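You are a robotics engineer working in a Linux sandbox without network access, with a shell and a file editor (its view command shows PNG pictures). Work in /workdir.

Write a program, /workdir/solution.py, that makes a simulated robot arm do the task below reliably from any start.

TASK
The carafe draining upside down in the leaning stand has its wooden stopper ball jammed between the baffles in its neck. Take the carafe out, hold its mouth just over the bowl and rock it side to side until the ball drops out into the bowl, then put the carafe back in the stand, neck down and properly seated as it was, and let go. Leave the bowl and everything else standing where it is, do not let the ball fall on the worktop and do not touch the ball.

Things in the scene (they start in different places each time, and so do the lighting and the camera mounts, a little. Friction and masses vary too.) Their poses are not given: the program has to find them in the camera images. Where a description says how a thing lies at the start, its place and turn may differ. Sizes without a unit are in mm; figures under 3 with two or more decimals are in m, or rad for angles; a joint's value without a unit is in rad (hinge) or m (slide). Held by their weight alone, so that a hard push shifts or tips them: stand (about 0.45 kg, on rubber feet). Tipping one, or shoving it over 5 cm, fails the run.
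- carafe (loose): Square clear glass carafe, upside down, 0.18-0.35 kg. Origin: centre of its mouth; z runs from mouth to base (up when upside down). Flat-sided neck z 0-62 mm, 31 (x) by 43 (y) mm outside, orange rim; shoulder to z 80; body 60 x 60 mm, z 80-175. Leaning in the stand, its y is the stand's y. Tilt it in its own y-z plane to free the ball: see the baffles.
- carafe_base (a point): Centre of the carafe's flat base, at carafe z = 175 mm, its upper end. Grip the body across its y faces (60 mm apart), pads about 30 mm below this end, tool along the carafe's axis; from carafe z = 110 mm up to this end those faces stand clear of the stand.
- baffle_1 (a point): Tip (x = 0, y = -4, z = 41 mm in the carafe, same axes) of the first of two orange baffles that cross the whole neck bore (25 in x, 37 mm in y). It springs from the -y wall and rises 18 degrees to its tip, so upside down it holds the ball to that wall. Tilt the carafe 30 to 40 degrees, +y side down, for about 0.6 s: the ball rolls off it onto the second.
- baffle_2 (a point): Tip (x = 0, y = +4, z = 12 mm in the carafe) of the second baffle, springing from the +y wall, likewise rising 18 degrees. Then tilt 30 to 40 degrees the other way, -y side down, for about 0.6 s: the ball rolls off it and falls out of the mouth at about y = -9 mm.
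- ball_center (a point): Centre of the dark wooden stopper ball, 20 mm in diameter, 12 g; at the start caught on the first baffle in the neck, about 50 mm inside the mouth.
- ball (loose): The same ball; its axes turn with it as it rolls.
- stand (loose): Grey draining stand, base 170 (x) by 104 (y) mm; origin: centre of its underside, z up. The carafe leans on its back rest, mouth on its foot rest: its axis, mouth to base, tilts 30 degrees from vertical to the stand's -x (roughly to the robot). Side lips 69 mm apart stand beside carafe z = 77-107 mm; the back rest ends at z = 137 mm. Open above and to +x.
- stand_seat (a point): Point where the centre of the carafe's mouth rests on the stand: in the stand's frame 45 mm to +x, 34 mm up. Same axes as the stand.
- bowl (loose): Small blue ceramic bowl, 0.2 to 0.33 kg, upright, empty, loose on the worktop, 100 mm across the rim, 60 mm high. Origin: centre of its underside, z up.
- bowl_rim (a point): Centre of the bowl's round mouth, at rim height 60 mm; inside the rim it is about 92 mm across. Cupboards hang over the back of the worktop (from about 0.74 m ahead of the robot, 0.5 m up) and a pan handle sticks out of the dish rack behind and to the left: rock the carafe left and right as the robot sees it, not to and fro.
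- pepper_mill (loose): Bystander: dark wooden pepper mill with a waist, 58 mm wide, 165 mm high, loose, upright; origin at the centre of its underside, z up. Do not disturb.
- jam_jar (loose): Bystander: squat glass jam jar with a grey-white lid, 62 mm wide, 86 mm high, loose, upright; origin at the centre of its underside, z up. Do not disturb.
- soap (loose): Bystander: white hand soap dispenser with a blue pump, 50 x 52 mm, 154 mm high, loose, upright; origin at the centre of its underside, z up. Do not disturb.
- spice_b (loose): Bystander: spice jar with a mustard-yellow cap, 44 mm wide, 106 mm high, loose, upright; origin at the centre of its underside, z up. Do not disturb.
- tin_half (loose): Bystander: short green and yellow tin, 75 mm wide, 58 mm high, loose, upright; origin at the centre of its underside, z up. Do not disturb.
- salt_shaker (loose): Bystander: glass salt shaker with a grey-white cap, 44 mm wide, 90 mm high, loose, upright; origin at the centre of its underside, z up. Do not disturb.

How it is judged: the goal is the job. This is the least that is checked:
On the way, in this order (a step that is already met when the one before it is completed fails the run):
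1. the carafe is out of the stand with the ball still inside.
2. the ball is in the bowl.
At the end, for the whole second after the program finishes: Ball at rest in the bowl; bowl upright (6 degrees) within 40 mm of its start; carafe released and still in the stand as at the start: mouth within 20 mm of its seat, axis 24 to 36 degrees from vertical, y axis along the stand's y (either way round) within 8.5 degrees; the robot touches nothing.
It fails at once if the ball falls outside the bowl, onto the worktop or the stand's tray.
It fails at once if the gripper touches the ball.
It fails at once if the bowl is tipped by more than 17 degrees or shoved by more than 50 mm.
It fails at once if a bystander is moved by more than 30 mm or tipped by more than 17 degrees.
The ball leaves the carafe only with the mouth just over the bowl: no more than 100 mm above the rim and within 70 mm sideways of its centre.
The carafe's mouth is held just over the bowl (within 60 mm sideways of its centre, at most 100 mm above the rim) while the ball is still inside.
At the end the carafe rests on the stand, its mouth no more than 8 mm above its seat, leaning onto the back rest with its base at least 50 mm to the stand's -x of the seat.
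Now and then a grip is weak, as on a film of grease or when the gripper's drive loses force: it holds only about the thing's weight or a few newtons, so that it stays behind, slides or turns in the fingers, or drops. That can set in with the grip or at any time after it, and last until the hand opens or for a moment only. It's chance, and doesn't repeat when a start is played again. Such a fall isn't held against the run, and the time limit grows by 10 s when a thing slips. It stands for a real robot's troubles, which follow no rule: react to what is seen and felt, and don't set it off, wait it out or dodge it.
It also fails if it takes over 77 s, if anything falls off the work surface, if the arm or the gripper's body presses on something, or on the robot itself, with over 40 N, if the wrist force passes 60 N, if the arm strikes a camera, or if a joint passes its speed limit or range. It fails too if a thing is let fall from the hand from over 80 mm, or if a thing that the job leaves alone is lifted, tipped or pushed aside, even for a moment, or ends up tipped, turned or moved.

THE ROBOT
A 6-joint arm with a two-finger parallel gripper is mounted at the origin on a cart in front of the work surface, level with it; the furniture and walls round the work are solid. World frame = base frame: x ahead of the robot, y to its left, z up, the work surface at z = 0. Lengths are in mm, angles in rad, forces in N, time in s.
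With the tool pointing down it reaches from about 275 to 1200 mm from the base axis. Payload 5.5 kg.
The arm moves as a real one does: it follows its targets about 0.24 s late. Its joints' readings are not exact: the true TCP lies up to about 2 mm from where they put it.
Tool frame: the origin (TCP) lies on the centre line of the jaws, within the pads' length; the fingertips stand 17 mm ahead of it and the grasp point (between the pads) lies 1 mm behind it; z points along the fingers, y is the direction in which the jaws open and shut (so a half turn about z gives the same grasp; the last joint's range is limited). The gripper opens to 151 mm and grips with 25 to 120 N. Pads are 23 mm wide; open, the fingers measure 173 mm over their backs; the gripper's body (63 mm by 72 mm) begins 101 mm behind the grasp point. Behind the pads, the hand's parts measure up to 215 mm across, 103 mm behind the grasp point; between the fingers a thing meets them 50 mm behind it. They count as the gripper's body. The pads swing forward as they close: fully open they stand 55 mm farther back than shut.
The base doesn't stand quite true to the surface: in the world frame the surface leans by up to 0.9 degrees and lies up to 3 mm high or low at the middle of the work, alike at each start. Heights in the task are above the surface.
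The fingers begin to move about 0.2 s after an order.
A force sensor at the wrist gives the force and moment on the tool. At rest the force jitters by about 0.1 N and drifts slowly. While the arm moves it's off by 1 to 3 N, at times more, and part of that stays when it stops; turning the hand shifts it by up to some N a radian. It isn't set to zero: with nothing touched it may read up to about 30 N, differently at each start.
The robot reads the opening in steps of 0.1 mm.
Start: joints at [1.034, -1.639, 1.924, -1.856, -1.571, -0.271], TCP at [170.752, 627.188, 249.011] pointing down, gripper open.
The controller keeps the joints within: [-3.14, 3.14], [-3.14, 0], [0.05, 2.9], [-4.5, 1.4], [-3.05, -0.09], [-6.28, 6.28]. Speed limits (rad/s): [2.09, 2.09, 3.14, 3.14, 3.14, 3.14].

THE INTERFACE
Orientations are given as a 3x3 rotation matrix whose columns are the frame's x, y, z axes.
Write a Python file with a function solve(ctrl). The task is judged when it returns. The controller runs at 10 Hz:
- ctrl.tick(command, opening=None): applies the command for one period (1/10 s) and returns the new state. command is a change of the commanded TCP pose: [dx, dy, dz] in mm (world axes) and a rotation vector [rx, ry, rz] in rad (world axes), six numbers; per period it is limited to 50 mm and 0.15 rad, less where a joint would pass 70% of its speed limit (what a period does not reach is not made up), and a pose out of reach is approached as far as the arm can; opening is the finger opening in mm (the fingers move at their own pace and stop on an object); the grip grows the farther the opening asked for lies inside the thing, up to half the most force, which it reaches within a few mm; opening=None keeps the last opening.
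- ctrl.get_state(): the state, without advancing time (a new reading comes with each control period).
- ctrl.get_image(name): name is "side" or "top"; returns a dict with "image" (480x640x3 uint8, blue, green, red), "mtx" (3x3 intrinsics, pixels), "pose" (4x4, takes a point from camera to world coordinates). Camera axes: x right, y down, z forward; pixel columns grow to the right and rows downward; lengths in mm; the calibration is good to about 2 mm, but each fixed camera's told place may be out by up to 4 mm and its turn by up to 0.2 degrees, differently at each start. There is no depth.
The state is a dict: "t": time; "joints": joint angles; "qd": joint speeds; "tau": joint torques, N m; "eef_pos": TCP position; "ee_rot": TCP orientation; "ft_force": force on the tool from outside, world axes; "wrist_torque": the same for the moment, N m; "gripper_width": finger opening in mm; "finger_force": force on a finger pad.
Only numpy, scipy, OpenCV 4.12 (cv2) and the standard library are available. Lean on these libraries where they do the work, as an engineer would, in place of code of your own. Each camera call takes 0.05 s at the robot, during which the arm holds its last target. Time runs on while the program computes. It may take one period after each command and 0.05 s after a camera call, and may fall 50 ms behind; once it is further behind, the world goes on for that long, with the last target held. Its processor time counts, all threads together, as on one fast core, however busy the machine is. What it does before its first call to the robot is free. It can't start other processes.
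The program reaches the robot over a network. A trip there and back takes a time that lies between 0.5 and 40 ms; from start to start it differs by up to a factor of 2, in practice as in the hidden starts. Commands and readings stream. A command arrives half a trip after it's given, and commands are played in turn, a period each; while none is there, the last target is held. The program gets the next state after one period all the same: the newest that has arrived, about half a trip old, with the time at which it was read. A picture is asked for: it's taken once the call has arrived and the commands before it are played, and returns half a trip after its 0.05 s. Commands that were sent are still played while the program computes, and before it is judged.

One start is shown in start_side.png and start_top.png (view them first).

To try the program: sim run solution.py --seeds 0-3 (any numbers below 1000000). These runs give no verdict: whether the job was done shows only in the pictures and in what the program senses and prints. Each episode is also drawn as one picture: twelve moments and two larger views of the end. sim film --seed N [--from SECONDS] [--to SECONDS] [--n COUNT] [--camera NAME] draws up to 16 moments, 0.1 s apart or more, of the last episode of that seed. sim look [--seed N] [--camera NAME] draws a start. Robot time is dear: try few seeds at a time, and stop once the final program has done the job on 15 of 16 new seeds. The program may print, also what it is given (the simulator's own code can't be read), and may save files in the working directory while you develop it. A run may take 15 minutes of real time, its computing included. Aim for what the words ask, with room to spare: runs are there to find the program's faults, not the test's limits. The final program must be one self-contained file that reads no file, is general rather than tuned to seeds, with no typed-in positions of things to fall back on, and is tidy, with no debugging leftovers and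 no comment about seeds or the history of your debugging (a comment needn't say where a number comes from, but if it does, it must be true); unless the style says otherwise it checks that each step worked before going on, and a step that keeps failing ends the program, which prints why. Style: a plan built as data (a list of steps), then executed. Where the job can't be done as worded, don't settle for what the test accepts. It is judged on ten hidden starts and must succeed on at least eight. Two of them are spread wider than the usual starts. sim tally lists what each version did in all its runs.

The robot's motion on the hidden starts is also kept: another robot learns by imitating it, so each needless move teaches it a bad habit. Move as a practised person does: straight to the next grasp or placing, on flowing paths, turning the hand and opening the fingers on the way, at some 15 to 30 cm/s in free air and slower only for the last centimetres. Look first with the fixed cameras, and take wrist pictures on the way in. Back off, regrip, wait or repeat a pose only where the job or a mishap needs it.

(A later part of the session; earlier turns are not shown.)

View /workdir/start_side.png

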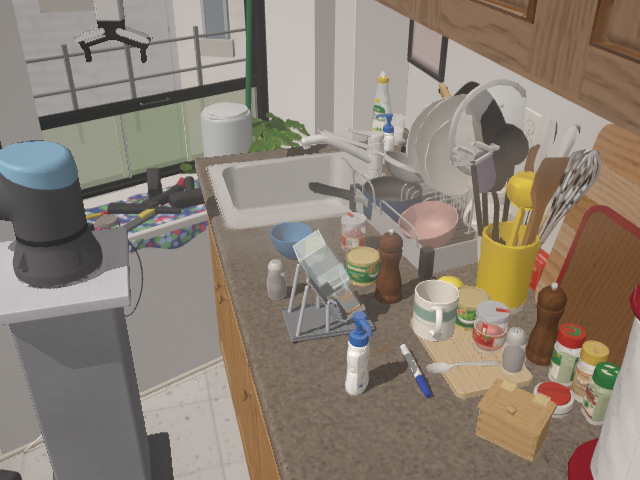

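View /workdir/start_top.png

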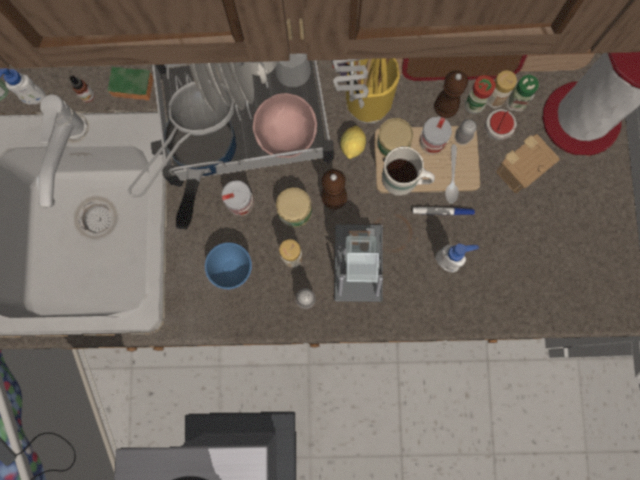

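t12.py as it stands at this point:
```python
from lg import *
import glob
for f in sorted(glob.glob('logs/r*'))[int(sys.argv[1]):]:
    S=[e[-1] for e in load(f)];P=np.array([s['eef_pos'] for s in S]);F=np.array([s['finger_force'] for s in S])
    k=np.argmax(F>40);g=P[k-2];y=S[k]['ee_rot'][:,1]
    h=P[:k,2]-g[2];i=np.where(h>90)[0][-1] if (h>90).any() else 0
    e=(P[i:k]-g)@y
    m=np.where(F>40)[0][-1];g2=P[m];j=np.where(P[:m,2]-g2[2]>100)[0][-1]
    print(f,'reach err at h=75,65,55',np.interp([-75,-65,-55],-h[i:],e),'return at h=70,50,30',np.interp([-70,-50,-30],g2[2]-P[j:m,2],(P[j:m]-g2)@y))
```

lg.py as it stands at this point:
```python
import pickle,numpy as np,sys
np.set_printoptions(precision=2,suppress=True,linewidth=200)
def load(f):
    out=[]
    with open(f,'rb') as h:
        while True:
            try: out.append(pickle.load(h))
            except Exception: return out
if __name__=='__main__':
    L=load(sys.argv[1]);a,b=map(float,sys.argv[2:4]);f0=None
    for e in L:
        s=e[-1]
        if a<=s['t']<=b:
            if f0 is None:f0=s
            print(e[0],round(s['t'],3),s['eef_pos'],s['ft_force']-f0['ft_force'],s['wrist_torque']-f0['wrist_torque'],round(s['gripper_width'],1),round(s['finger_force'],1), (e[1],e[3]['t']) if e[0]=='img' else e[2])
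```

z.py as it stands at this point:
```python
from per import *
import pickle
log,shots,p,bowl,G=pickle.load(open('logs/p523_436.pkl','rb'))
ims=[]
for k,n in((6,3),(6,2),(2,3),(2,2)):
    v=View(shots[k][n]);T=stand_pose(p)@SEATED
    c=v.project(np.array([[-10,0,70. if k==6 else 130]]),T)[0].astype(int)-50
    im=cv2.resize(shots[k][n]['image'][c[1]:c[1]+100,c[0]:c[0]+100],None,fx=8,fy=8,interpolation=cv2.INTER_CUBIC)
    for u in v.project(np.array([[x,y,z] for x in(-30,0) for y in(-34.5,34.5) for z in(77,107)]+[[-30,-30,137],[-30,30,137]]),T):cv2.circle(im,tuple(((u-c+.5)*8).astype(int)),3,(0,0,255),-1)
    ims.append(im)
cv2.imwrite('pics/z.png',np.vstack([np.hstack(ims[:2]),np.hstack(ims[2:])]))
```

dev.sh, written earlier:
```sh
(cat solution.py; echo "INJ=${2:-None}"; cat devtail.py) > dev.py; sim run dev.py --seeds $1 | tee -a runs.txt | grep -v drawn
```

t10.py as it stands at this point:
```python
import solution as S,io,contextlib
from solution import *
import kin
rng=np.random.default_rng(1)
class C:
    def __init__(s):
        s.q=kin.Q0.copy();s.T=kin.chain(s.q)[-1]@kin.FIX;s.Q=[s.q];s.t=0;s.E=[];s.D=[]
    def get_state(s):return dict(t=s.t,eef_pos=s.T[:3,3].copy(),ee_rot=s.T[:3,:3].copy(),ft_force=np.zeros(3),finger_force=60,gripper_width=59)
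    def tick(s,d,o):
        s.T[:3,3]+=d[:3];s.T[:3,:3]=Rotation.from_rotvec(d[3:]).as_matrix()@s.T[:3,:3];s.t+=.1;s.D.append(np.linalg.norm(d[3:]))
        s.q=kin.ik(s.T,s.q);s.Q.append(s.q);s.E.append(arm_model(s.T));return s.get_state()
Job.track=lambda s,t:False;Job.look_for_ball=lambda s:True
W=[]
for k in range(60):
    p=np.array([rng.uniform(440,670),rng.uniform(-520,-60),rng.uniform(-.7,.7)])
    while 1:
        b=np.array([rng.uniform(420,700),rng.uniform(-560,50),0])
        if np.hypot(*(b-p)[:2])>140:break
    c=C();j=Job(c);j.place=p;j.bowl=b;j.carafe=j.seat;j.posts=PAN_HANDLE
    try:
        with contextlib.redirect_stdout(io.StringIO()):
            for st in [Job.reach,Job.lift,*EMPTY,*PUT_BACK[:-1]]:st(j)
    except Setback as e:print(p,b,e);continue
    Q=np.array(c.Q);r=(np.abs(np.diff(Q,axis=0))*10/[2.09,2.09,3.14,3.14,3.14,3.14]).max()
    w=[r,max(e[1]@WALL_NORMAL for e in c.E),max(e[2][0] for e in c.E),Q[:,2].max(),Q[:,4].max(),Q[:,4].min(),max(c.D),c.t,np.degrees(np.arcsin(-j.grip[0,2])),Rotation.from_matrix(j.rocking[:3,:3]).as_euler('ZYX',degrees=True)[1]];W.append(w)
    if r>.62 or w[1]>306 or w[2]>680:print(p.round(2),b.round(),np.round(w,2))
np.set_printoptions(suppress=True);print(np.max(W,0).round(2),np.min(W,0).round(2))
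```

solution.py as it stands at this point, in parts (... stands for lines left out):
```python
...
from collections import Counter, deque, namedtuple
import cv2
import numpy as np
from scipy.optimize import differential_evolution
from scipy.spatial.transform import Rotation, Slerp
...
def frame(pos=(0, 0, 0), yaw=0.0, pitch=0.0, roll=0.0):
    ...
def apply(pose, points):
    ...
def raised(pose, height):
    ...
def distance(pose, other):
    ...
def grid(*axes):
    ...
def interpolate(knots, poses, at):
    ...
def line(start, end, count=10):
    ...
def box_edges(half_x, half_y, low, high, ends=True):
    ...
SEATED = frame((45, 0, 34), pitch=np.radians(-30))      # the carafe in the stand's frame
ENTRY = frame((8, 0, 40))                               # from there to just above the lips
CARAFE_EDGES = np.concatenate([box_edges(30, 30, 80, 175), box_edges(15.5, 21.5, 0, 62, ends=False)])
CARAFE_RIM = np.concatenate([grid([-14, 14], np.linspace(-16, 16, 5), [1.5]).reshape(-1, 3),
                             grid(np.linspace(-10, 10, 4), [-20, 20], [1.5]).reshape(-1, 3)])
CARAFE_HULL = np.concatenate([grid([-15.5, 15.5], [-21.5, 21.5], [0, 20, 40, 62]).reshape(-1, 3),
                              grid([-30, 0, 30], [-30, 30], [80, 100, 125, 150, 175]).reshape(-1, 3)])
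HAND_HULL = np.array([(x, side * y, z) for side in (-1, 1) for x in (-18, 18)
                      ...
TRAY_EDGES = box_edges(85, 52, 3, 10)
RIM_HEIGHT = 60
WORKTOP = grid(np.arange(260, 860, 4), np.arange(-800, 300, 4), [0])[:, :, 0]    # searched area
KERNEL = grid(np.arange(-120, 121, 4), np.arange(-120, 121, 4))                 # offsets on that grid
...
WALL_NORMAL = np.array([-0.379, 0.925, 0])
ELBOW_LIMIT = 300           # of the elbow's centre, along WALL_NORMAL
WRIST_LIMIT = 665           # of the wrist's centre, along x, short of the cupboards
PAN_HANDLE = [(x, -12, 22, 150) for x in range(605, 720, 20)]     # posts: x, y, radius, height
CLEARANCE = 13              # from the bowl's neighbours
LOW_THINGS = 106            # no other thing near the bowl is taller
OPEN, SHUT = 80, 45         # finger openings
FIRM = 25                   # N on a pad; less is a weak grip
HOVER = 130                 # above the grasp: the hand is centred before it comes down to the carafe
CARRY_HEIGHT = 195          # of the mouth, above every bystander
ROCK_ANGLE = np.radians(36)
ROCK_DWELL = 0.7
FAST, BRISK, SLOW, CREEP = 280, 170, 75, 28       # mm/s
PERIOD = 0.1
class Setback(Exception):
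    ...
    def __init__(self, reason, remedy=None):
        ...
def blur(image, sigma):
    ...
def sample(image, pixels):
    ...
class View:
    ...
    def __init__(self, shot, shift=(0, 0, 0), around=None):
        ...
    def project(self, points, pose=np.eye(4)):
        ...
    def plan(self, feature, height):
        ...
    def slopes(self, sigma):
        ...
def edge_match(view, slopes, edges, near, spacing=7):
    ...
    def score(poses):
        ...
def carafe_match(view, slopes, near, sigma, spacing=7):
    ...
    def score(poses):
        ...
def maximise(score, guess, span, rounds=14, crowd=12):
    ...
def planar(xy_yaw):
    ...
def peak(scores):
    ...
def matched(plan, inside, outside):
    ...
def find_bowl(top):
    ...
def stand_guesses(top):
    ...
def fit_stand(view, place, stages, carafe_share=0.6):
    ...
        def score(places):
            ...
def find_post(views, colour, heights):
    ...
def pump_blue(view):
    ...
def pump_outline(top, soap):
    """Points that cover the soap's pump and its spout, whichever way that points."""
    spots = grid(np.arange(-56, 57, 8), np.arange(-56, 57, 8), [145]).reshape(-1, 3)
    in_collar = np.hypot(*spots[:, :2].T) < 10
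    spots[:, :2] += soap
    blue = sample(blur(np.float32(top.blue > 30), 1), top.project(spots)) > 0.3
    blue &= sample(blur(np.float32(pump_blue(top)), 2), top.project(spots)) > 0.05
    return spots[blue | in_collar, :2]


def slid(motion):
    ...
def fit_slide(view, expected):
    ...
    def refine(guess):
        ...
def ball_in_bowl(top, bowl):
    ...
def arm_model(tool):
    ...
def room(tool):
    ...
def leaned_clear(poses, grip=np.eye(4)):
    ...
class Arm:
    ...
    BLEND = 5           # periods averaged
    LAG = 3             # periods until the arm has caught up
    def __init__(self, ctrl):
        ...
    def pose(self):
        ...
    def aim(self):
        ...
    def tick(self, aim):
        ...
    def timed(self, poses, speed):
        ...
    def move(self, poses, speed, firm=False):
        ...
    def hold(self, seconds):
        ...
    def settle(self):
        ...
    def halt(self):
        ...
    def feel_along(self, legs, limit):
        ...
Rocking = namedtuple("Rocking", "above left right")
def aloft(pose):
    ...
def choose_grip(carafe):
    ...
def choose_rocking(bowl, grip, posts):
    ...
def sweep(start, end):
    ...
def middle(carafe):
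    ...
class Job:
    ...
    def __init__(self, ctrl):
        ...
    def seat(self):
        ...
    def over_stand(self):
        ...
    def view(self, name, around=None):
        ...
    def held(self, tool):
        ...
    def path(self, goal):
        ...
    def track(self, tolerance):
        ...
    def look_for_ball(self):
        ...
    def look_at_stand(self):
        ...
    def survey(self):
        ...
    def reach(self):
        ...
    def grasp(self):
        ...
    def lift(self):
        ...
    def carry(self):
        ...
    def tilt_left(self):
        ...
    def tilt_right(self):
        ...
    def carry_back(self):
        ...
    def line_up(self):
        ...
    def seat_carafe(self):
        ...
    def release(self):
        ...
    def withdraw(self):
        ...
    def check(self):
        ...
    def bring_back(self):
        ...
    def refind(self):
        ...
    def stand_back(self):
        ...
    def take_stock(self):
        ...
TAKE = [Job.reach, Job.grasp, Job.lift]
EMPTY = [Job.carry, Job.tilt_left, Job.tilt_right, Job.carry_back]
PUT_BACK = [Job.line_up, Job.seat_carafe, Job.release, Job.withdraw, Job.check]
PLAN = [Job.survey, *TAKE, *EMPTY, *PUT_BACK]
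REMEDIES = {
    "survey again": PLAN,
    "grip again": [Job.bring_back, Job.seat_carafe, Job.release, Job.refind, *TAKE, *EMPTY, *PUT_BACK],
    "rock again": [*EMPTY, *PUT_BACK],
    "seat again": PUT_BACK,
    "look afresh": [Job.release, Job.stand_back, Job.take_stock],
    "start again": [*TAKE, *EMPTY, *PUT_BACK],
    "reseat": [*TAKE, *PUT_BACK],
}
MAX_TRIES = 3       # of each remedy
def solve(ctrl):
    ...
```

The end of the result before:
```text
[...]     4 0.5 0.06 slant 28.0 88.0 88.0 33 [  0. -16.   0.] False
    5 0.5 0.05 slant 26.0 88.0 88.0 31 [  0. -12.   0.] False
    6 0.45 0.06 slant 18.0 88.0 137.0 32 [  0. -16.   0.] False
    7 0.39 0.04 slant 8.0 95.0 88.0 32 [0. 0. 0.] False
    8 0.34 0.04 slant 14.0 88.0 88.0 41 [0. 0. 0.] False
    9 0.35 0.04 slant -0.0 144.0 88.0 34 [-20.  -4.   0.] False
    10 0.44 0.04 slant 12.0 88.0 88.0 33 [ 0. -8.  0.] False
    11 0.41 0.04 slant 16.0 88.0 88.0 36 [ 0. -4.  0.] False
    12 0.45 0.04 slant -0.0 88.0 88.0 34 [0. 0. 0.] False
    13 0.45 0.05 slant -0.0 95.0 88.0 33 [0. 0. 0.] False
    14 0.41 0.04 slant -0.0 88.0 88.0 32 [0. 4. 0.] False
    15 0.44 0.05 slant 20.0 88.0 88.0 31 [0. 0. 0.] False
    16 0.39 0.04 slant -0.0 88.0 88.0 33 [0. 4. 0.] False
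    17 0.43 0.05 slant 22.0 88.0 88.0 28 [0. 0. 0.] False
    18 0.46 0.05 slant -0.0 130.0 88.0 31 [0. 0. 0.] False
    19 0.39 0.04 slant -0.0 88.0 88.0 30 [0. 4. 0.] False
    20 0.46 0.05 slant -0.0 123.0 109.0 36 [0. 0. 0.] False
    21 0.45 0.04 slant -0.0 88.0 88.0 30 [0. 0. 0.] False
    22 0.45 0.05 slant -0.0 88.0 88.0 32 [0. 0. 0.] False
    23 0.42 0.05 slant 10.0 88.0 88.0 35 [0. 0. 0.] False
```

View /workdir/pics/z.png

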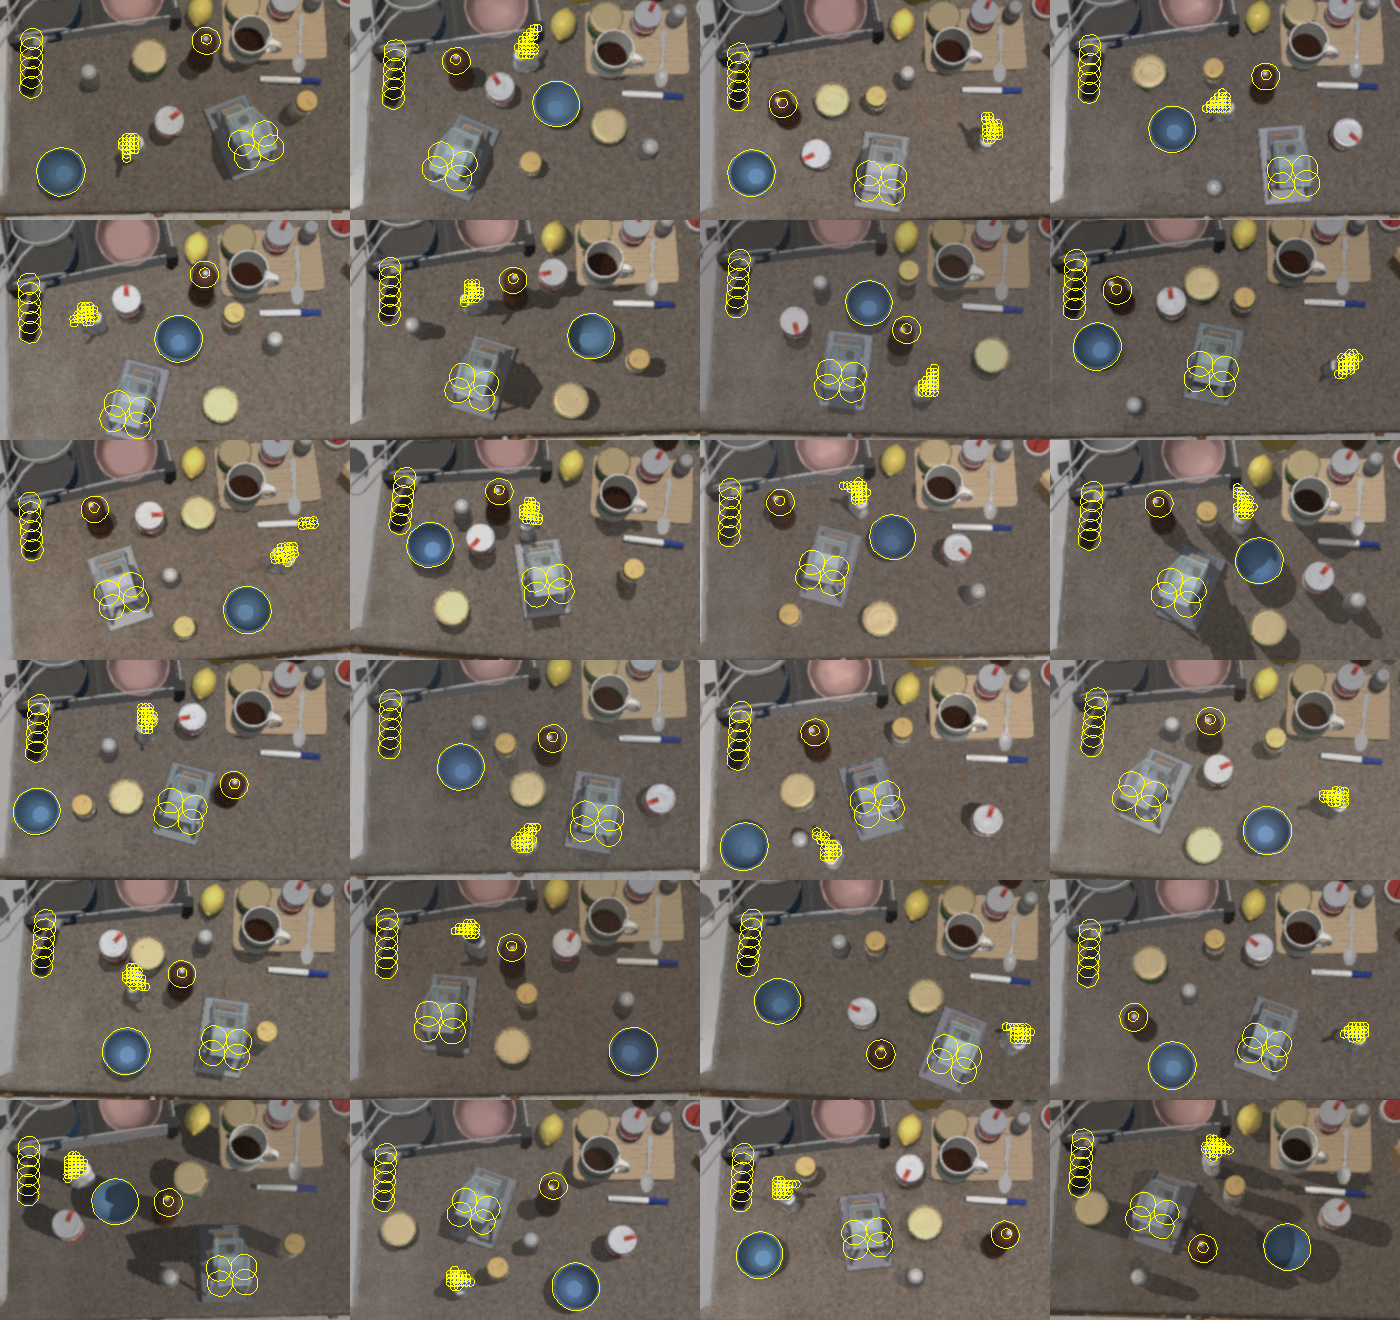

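```bash
cd /workdir; python3 - <<'E'
s=open('solution.py').read()
s=s.replace('''    blue &= sample(blur(np.float32(pump_blue(top)), 2), top.project(spots)) > 0.05
''','''    blue &= sample(blur(np.float32(pump_blue(top)), 2), top.project(spots)) > 0.05     # not the paler bowl
''')
open('solution.py','w').write(s)
E
sed -i 's/j.rocking\[:3/j.rocking.above[:3/' t10.py; OMP_NUM_THREADS=1 python3 t10.py; n=$(ls logs/r* | wc -l); for s in 103 3 9 20; do :; done; bash dev.sh 103,3,9,20; python3 t12.py $n; sim tally | tail -2
```

```text
[  0.47 302.92 663.55   2.49  -1.03  -2.02   0.09  19.8   36.     4.  ] [  0.29 272.08 491.03   2.14  -1.57  -2.29   0.09  15.3   -0.   -28.  ]
seed 103: ran (19.57 s, 0.23 s of it while the program computed)
  peaks (forces smoothed over 0.04 s; joint_speed as a share of its limit): {'wrist_N': 9.2, 'joint_speed': 0.44}
  printed:
    /workdir/logs/r1799219707.382.pkl
    Done: the ball is in the bowl and the carafe is back in its stand.
seed 3: ran (20.29 s, 0.38 s of it while the program computed)
  peaks (forces smoothed over 0.04 s; joint_speed as a share of its limit): {'wrist_N': 9.36, 'joint_speed': 0.42}
  printed:
    /workdir/logs/r1799219708.239.pkl
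    Done: the ball is in the bowl and the carafe is back in its stand.
seed 9: stopped at 10.63 s: the force at the wrist passed 60 N (10.63 s, 0.45 s of it while the program computed)
  peaks (forces smoothed over 0.04 s; joint_speed as a share of its limit): {'wrist_N': 60.61, 'joint_speed': 0.38}
  printed:
    /workdir/logs/r1799219708.328.pkl
seed 20: ran (20.62 s, 0.52 s of it while the program computed)
  peaks (forces smoothed over 0.04 s; joint_speed as a share of its limit): {'wrist_N': 8.85, 'joint_speed': 0.34}
  printed:
    /workdir/logs/r1799219708.517.pkl
    Done: the ball is in the bowl and the carafe is back in its stand.
4 run
logs/r1799219707.382.pkl reach err at h=75,65,55 [-0.41 -0.07  0.15] return at h=70,50,30 [0.06 0.09 0.01]
logs/r1799219708.239.pkl reach err at h=75,65,55 [-0.54 -0.14  0.12] return at h=70,50,30 [0.21 0.28 0.2 ]
version 18, dev.py: 4 runs, on seeds 3,9,20,103; peak wrist force 61 N, highest fall 67 mm, largest shift of a thing to be left alone 0 mm
The program as it stands hasn't run.
Traceback (most recent call last):
  File "/workdir/t12.py", line 8, in <module>
    m=np.where(F>40)[0][-1];g2=P[m];j=np.where(P[:m,2]-g2[2]>100)[0][-1]
                                      ~~~~~~~~~~~~~~~~~~~~~~~~~~~~~~^^^^
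IndexError: index -1 is out of bounds for axis 0 with size 0
```

```bash
cd /workdir; python3 lg.py logs/r1799219708.328.pkl 9.2 11; cp $(ls -t pics/film_*_9.png | head -1) pics/last.png
```

View /workdir/pics/last.png

```text
tick 9.2 [ 567.59 -179.85  329.97] [0. 0. 0.] [0. 0. 0.] 58.8 63.9 45
img 9.267 [ 569.37 -161.67  330.46] [-0.46 -0.2   0.03] [ 0.04 -0.09  0.02] 58.8 63.9 ('side', 9.2)
tick 9.367 [ 571.49 -138.11  331.08] [ 0.77  1.28 -0.52] [ 0.19 -0.17  0.02] 58.8 63.9 45
tick 9.467 [ 573.38 -118.62  330.9 ] [-0.08 -1.72 -0.93] [-0.01 -0.19 -0.01] 58.8 63.9 45
tick 9.567 [575.8  -98.29 329.58] [-0.43 -0.6   0.6 ] [ 0.15 -0.28  0.  ] 58.8 63.9 45
tick 9.667 [578.65 -78.44 326.61] [-0.02 -0.3   0.33] [ 0.34 -0.42 -0.01] 58.8 63.9 45
tick 9.767 [581.75 -60.61 321.57] [-0.24  0.4   1.24] [ 0.58 -0.53 -0.  ] 58.8 63.9 45
tick 9.867 [585.12 -45.52 314.33] [ 0.26 -0.7   2.43] [ 0.83 -0.69  0.01] 58.8 63.9 45
tick 9.967 [588.71 -32.64 305.16] [-0.3   0.81  0.33] [ 1.11 -0.82  0.  ] 58.8 63.9 45
tick 10.067 [592.55 -21.05 294.72] [-0.37  0.58  1.  ] [ 1.5  -1.    0.01] 58.8 63.9 45
tick 10.167 [596.37 -10.6  284.06] [-0.13  1.51  1.24] [ 1.9  -1.14  0.01] 58.8 63.9 45
tick 10.267 [599.92  -1.72 274.49] [0.52 1.41 0.1 ] [ 2.2  -1.26  0.02] 58.8 63.9 45
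tick 10.367 [602.89   5.31 266.63] [ 0.86  1.68 -0.2 ] [ 2.47 -1.34  0.02] 58.8 64.7 45
tick 10.467 [605.1  10.3 260.9] [ 0.28  2.11 -0.53] [ 2.63 -1.39  0.02] 58.8 64.7 45
tick 10.567 [606.47  12.08 259.28] [-30.33 -12.59  44.69] [-9.74  9.74 -4.95] 58.8 108.0 45
```

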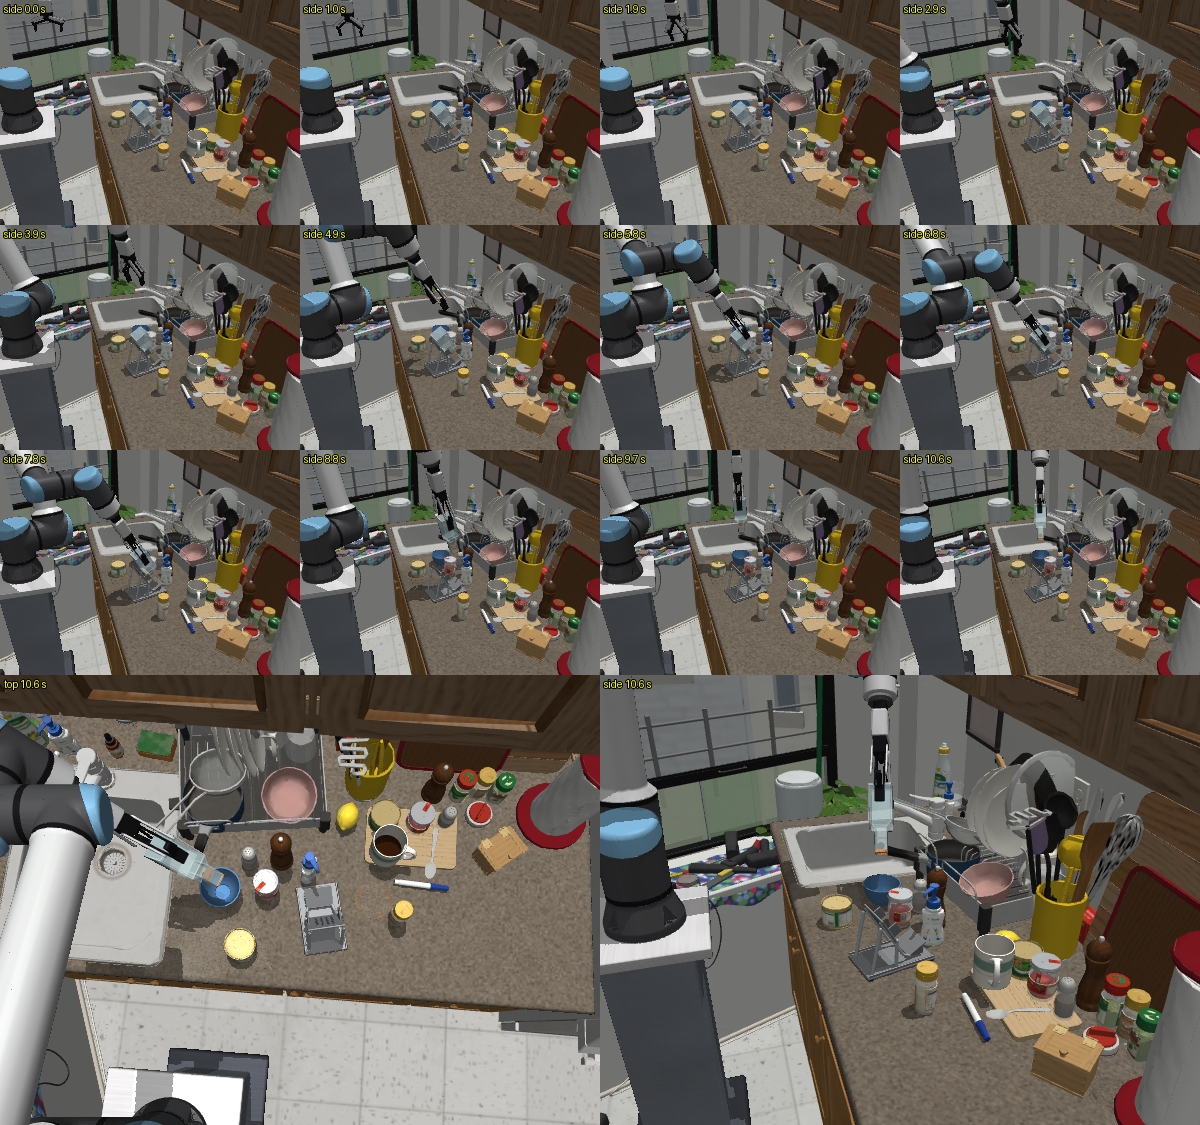

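```bash
cd /workdir; cat > z.py <<'E'
from solution import *
import glob,pickle
D=[pickle.load(open(f,'rb')) for f in sorted(glob.glob('data/g*.pkl'))]
ims=[]
for i in(0,5,9,13):
  for n in('top','side'):
    v=View(D[i][n]);c=v.project(np.array([[660,20,140.]]))[0].astype(int)-(60,45)
    im=cv2.resize(D[i][n]['image'][c[1]:c[1]+90,c[0]:c[0]+120],None,fx=5,fy=5,interpolation=cv2.INTER_CUBIC)
    for z,col in((133,(0,0,255)),(160,(0,255,0)),(187,(255,255,0))):
      for u in v.project(np.array([[x,-12,z] for x in(596,630,660,700)])):cv2.circle(im,tuple(((u-c+.5)*5).astype(int)),3,col,-1)
    ims.append(im)
cv2.imwrite('pics/z.png',np.vstack([np.hstack(ims[j:j+2]) for j in range(0,8,2)]))
# mean-darkness volume: voxels that are black in both views over all starts
G=grid(np.arange(560,760,5),np.arange(-70,60,3),np.arange(90,230,3));sh=G.shape[:3];G=G.reshape(sh[0],-1,3)
acc=0
for d in D:
    m=[sample(np.float32((lambda v:v.grey<55)(View(d[n]))),View(d[n]).project(G)) for n in('top','side')]
    acc=acc+m[0]*m[1]
acc=acc/len(D)
for r in range(sh[0]):
    p=G[r][acc[r]>.5]
    if len(p):print(p[0,0],'y',p[:,1].min(),p[:,1].max(),'z',p[:,2].min(),p[:,2].max())
E
python3 z.py
```

View /workdir/pics/z.png

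```text
595.0 y -13.0 -4.0 z 129.0 141.0
600.0 y -16.0 8.0 z 120.0 144.0
605.0 y -19.0 11.0 z 114.0 144.0
610.0 y -19.0 11.0 z 111.0 141.0
615.0 y -19.0 11.0 z 108.0 138.0
620.0 y -19.0 11.0 z 108.0 135.0
625.0 y -22.0 11.0 z 105.0 135.0
630.0 y -22.0 11.0 z 102.0 132.0
635.0 y -22.0 11.0 z 102.0 132.0
640.0 y -22.0 8.0 z 102.0 129.0
645.0 y -22.0 8.0 z 99.0 126.0
650.0 y -22.0 5.0 z 99.0 126.0
655.0 y -22.0 2.0 z 99.0 126.0
660.0 y -22.0 2.0 z 99.0 123.0
665.0 y -22.0 -1.0 z 99.0 120.0
670.0 y -22.0 -1.0 z 96.0 117.0
675.0 y -19.0 -1.0 z 93.0 111.0
680.0 y -19.0 -4.0 z 93.0 102.0
685.0 y -19.0 -4.0 z 90.0 99.0
690.0 y -19.0 -4.0 z 90.0 96.0
695.0 y -19.0 -7.0 z 90.0 96.0
710.0 y 26.0 26.0 z 96.0 99.0
715.0 y -67.0 -61.0 z 141.0 147.0
```

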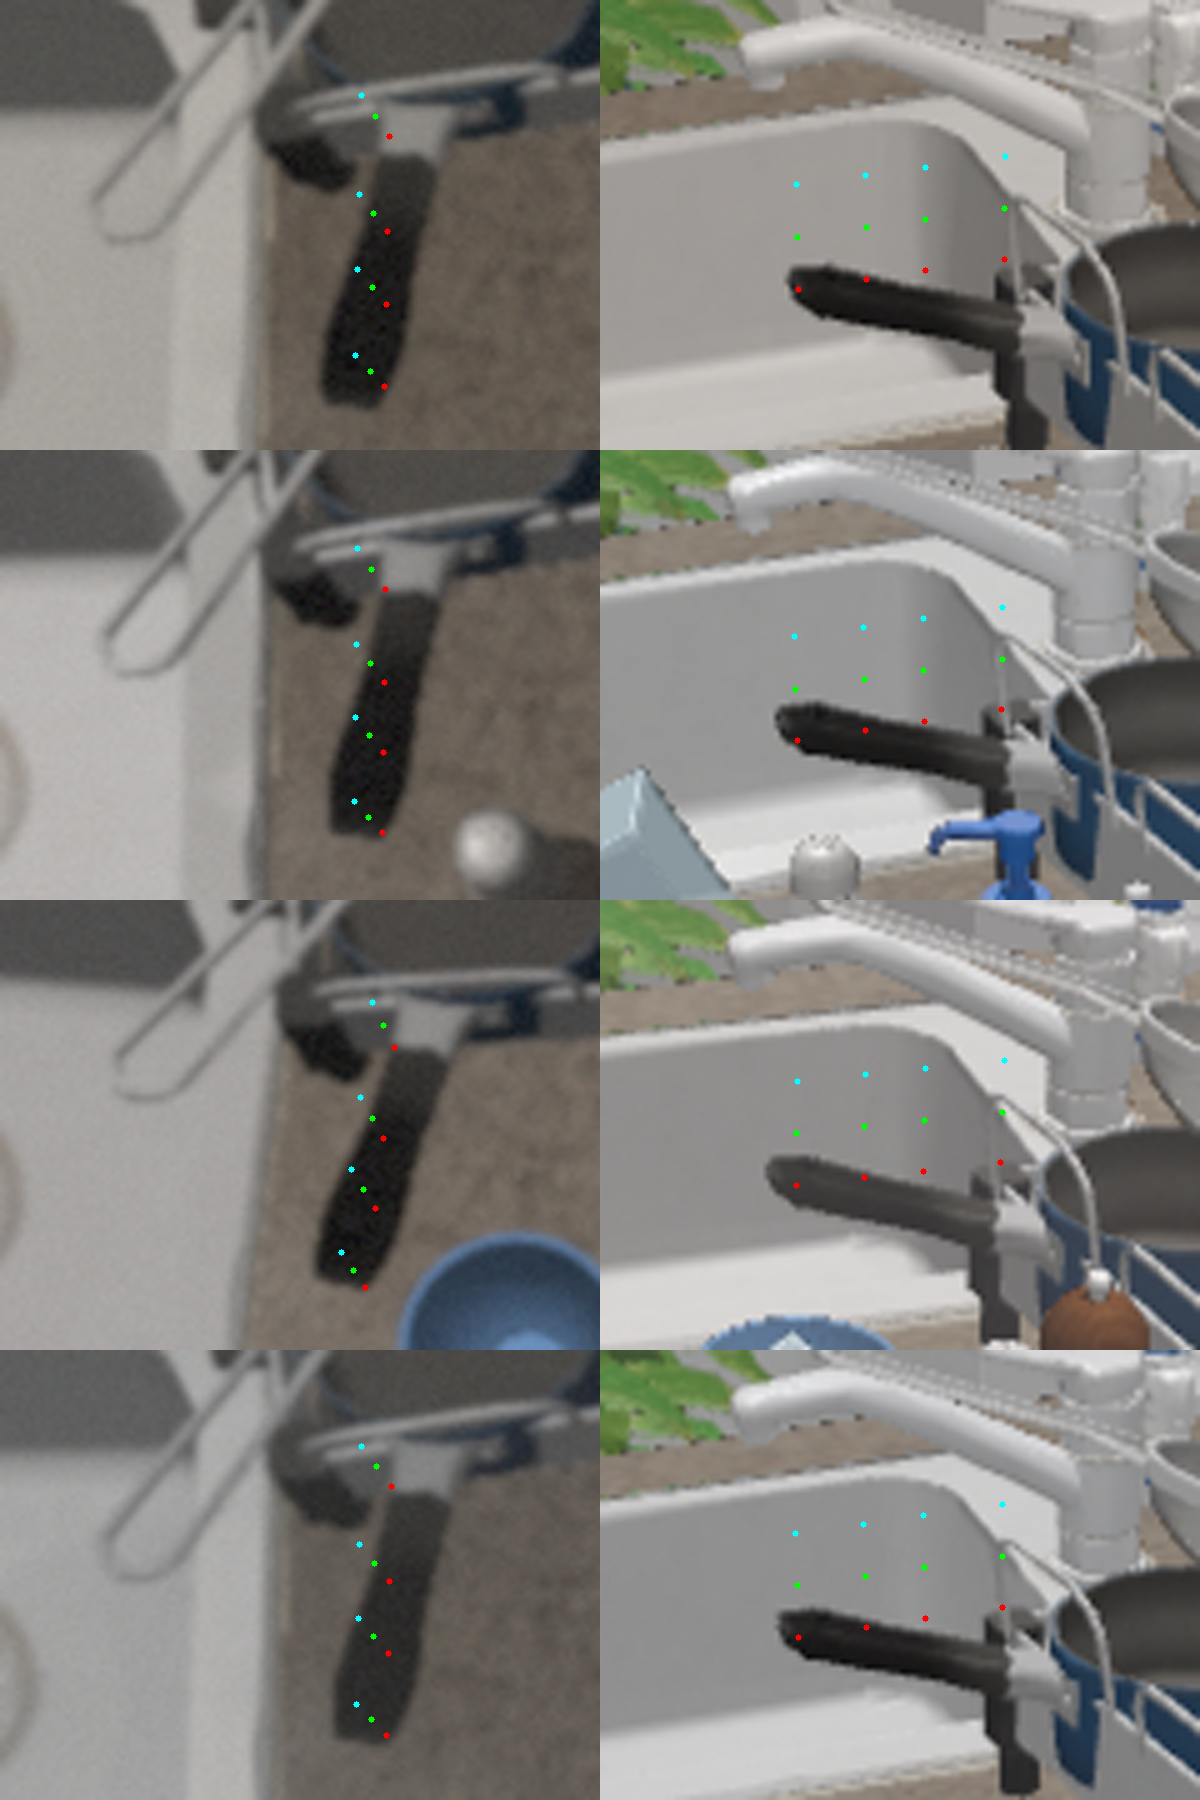

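```bash
cd /workdir; cat > z.py <<'E'
from solution import *
import glob,pickle
D=[pickle.load(open(f,'rb')) for f in sorted(glob.glob('data/g*.pkl'))]
d=D[5]
a=cv2.resize(d['top']['image'][40:240,20:420],None,fx=4,fy=4,interpolation=cv2.INTER_CUBIC)
b=cv2.resize(d['side']['image'][60:290,240:640],None,fx=4,fy=4,interpolation=cv2.INTER_CUBIC)
cv2.imwrite('pics/z.png',np.vstack([a,b]))
E
python3 z.py
```

View /workdir/pics/z.png

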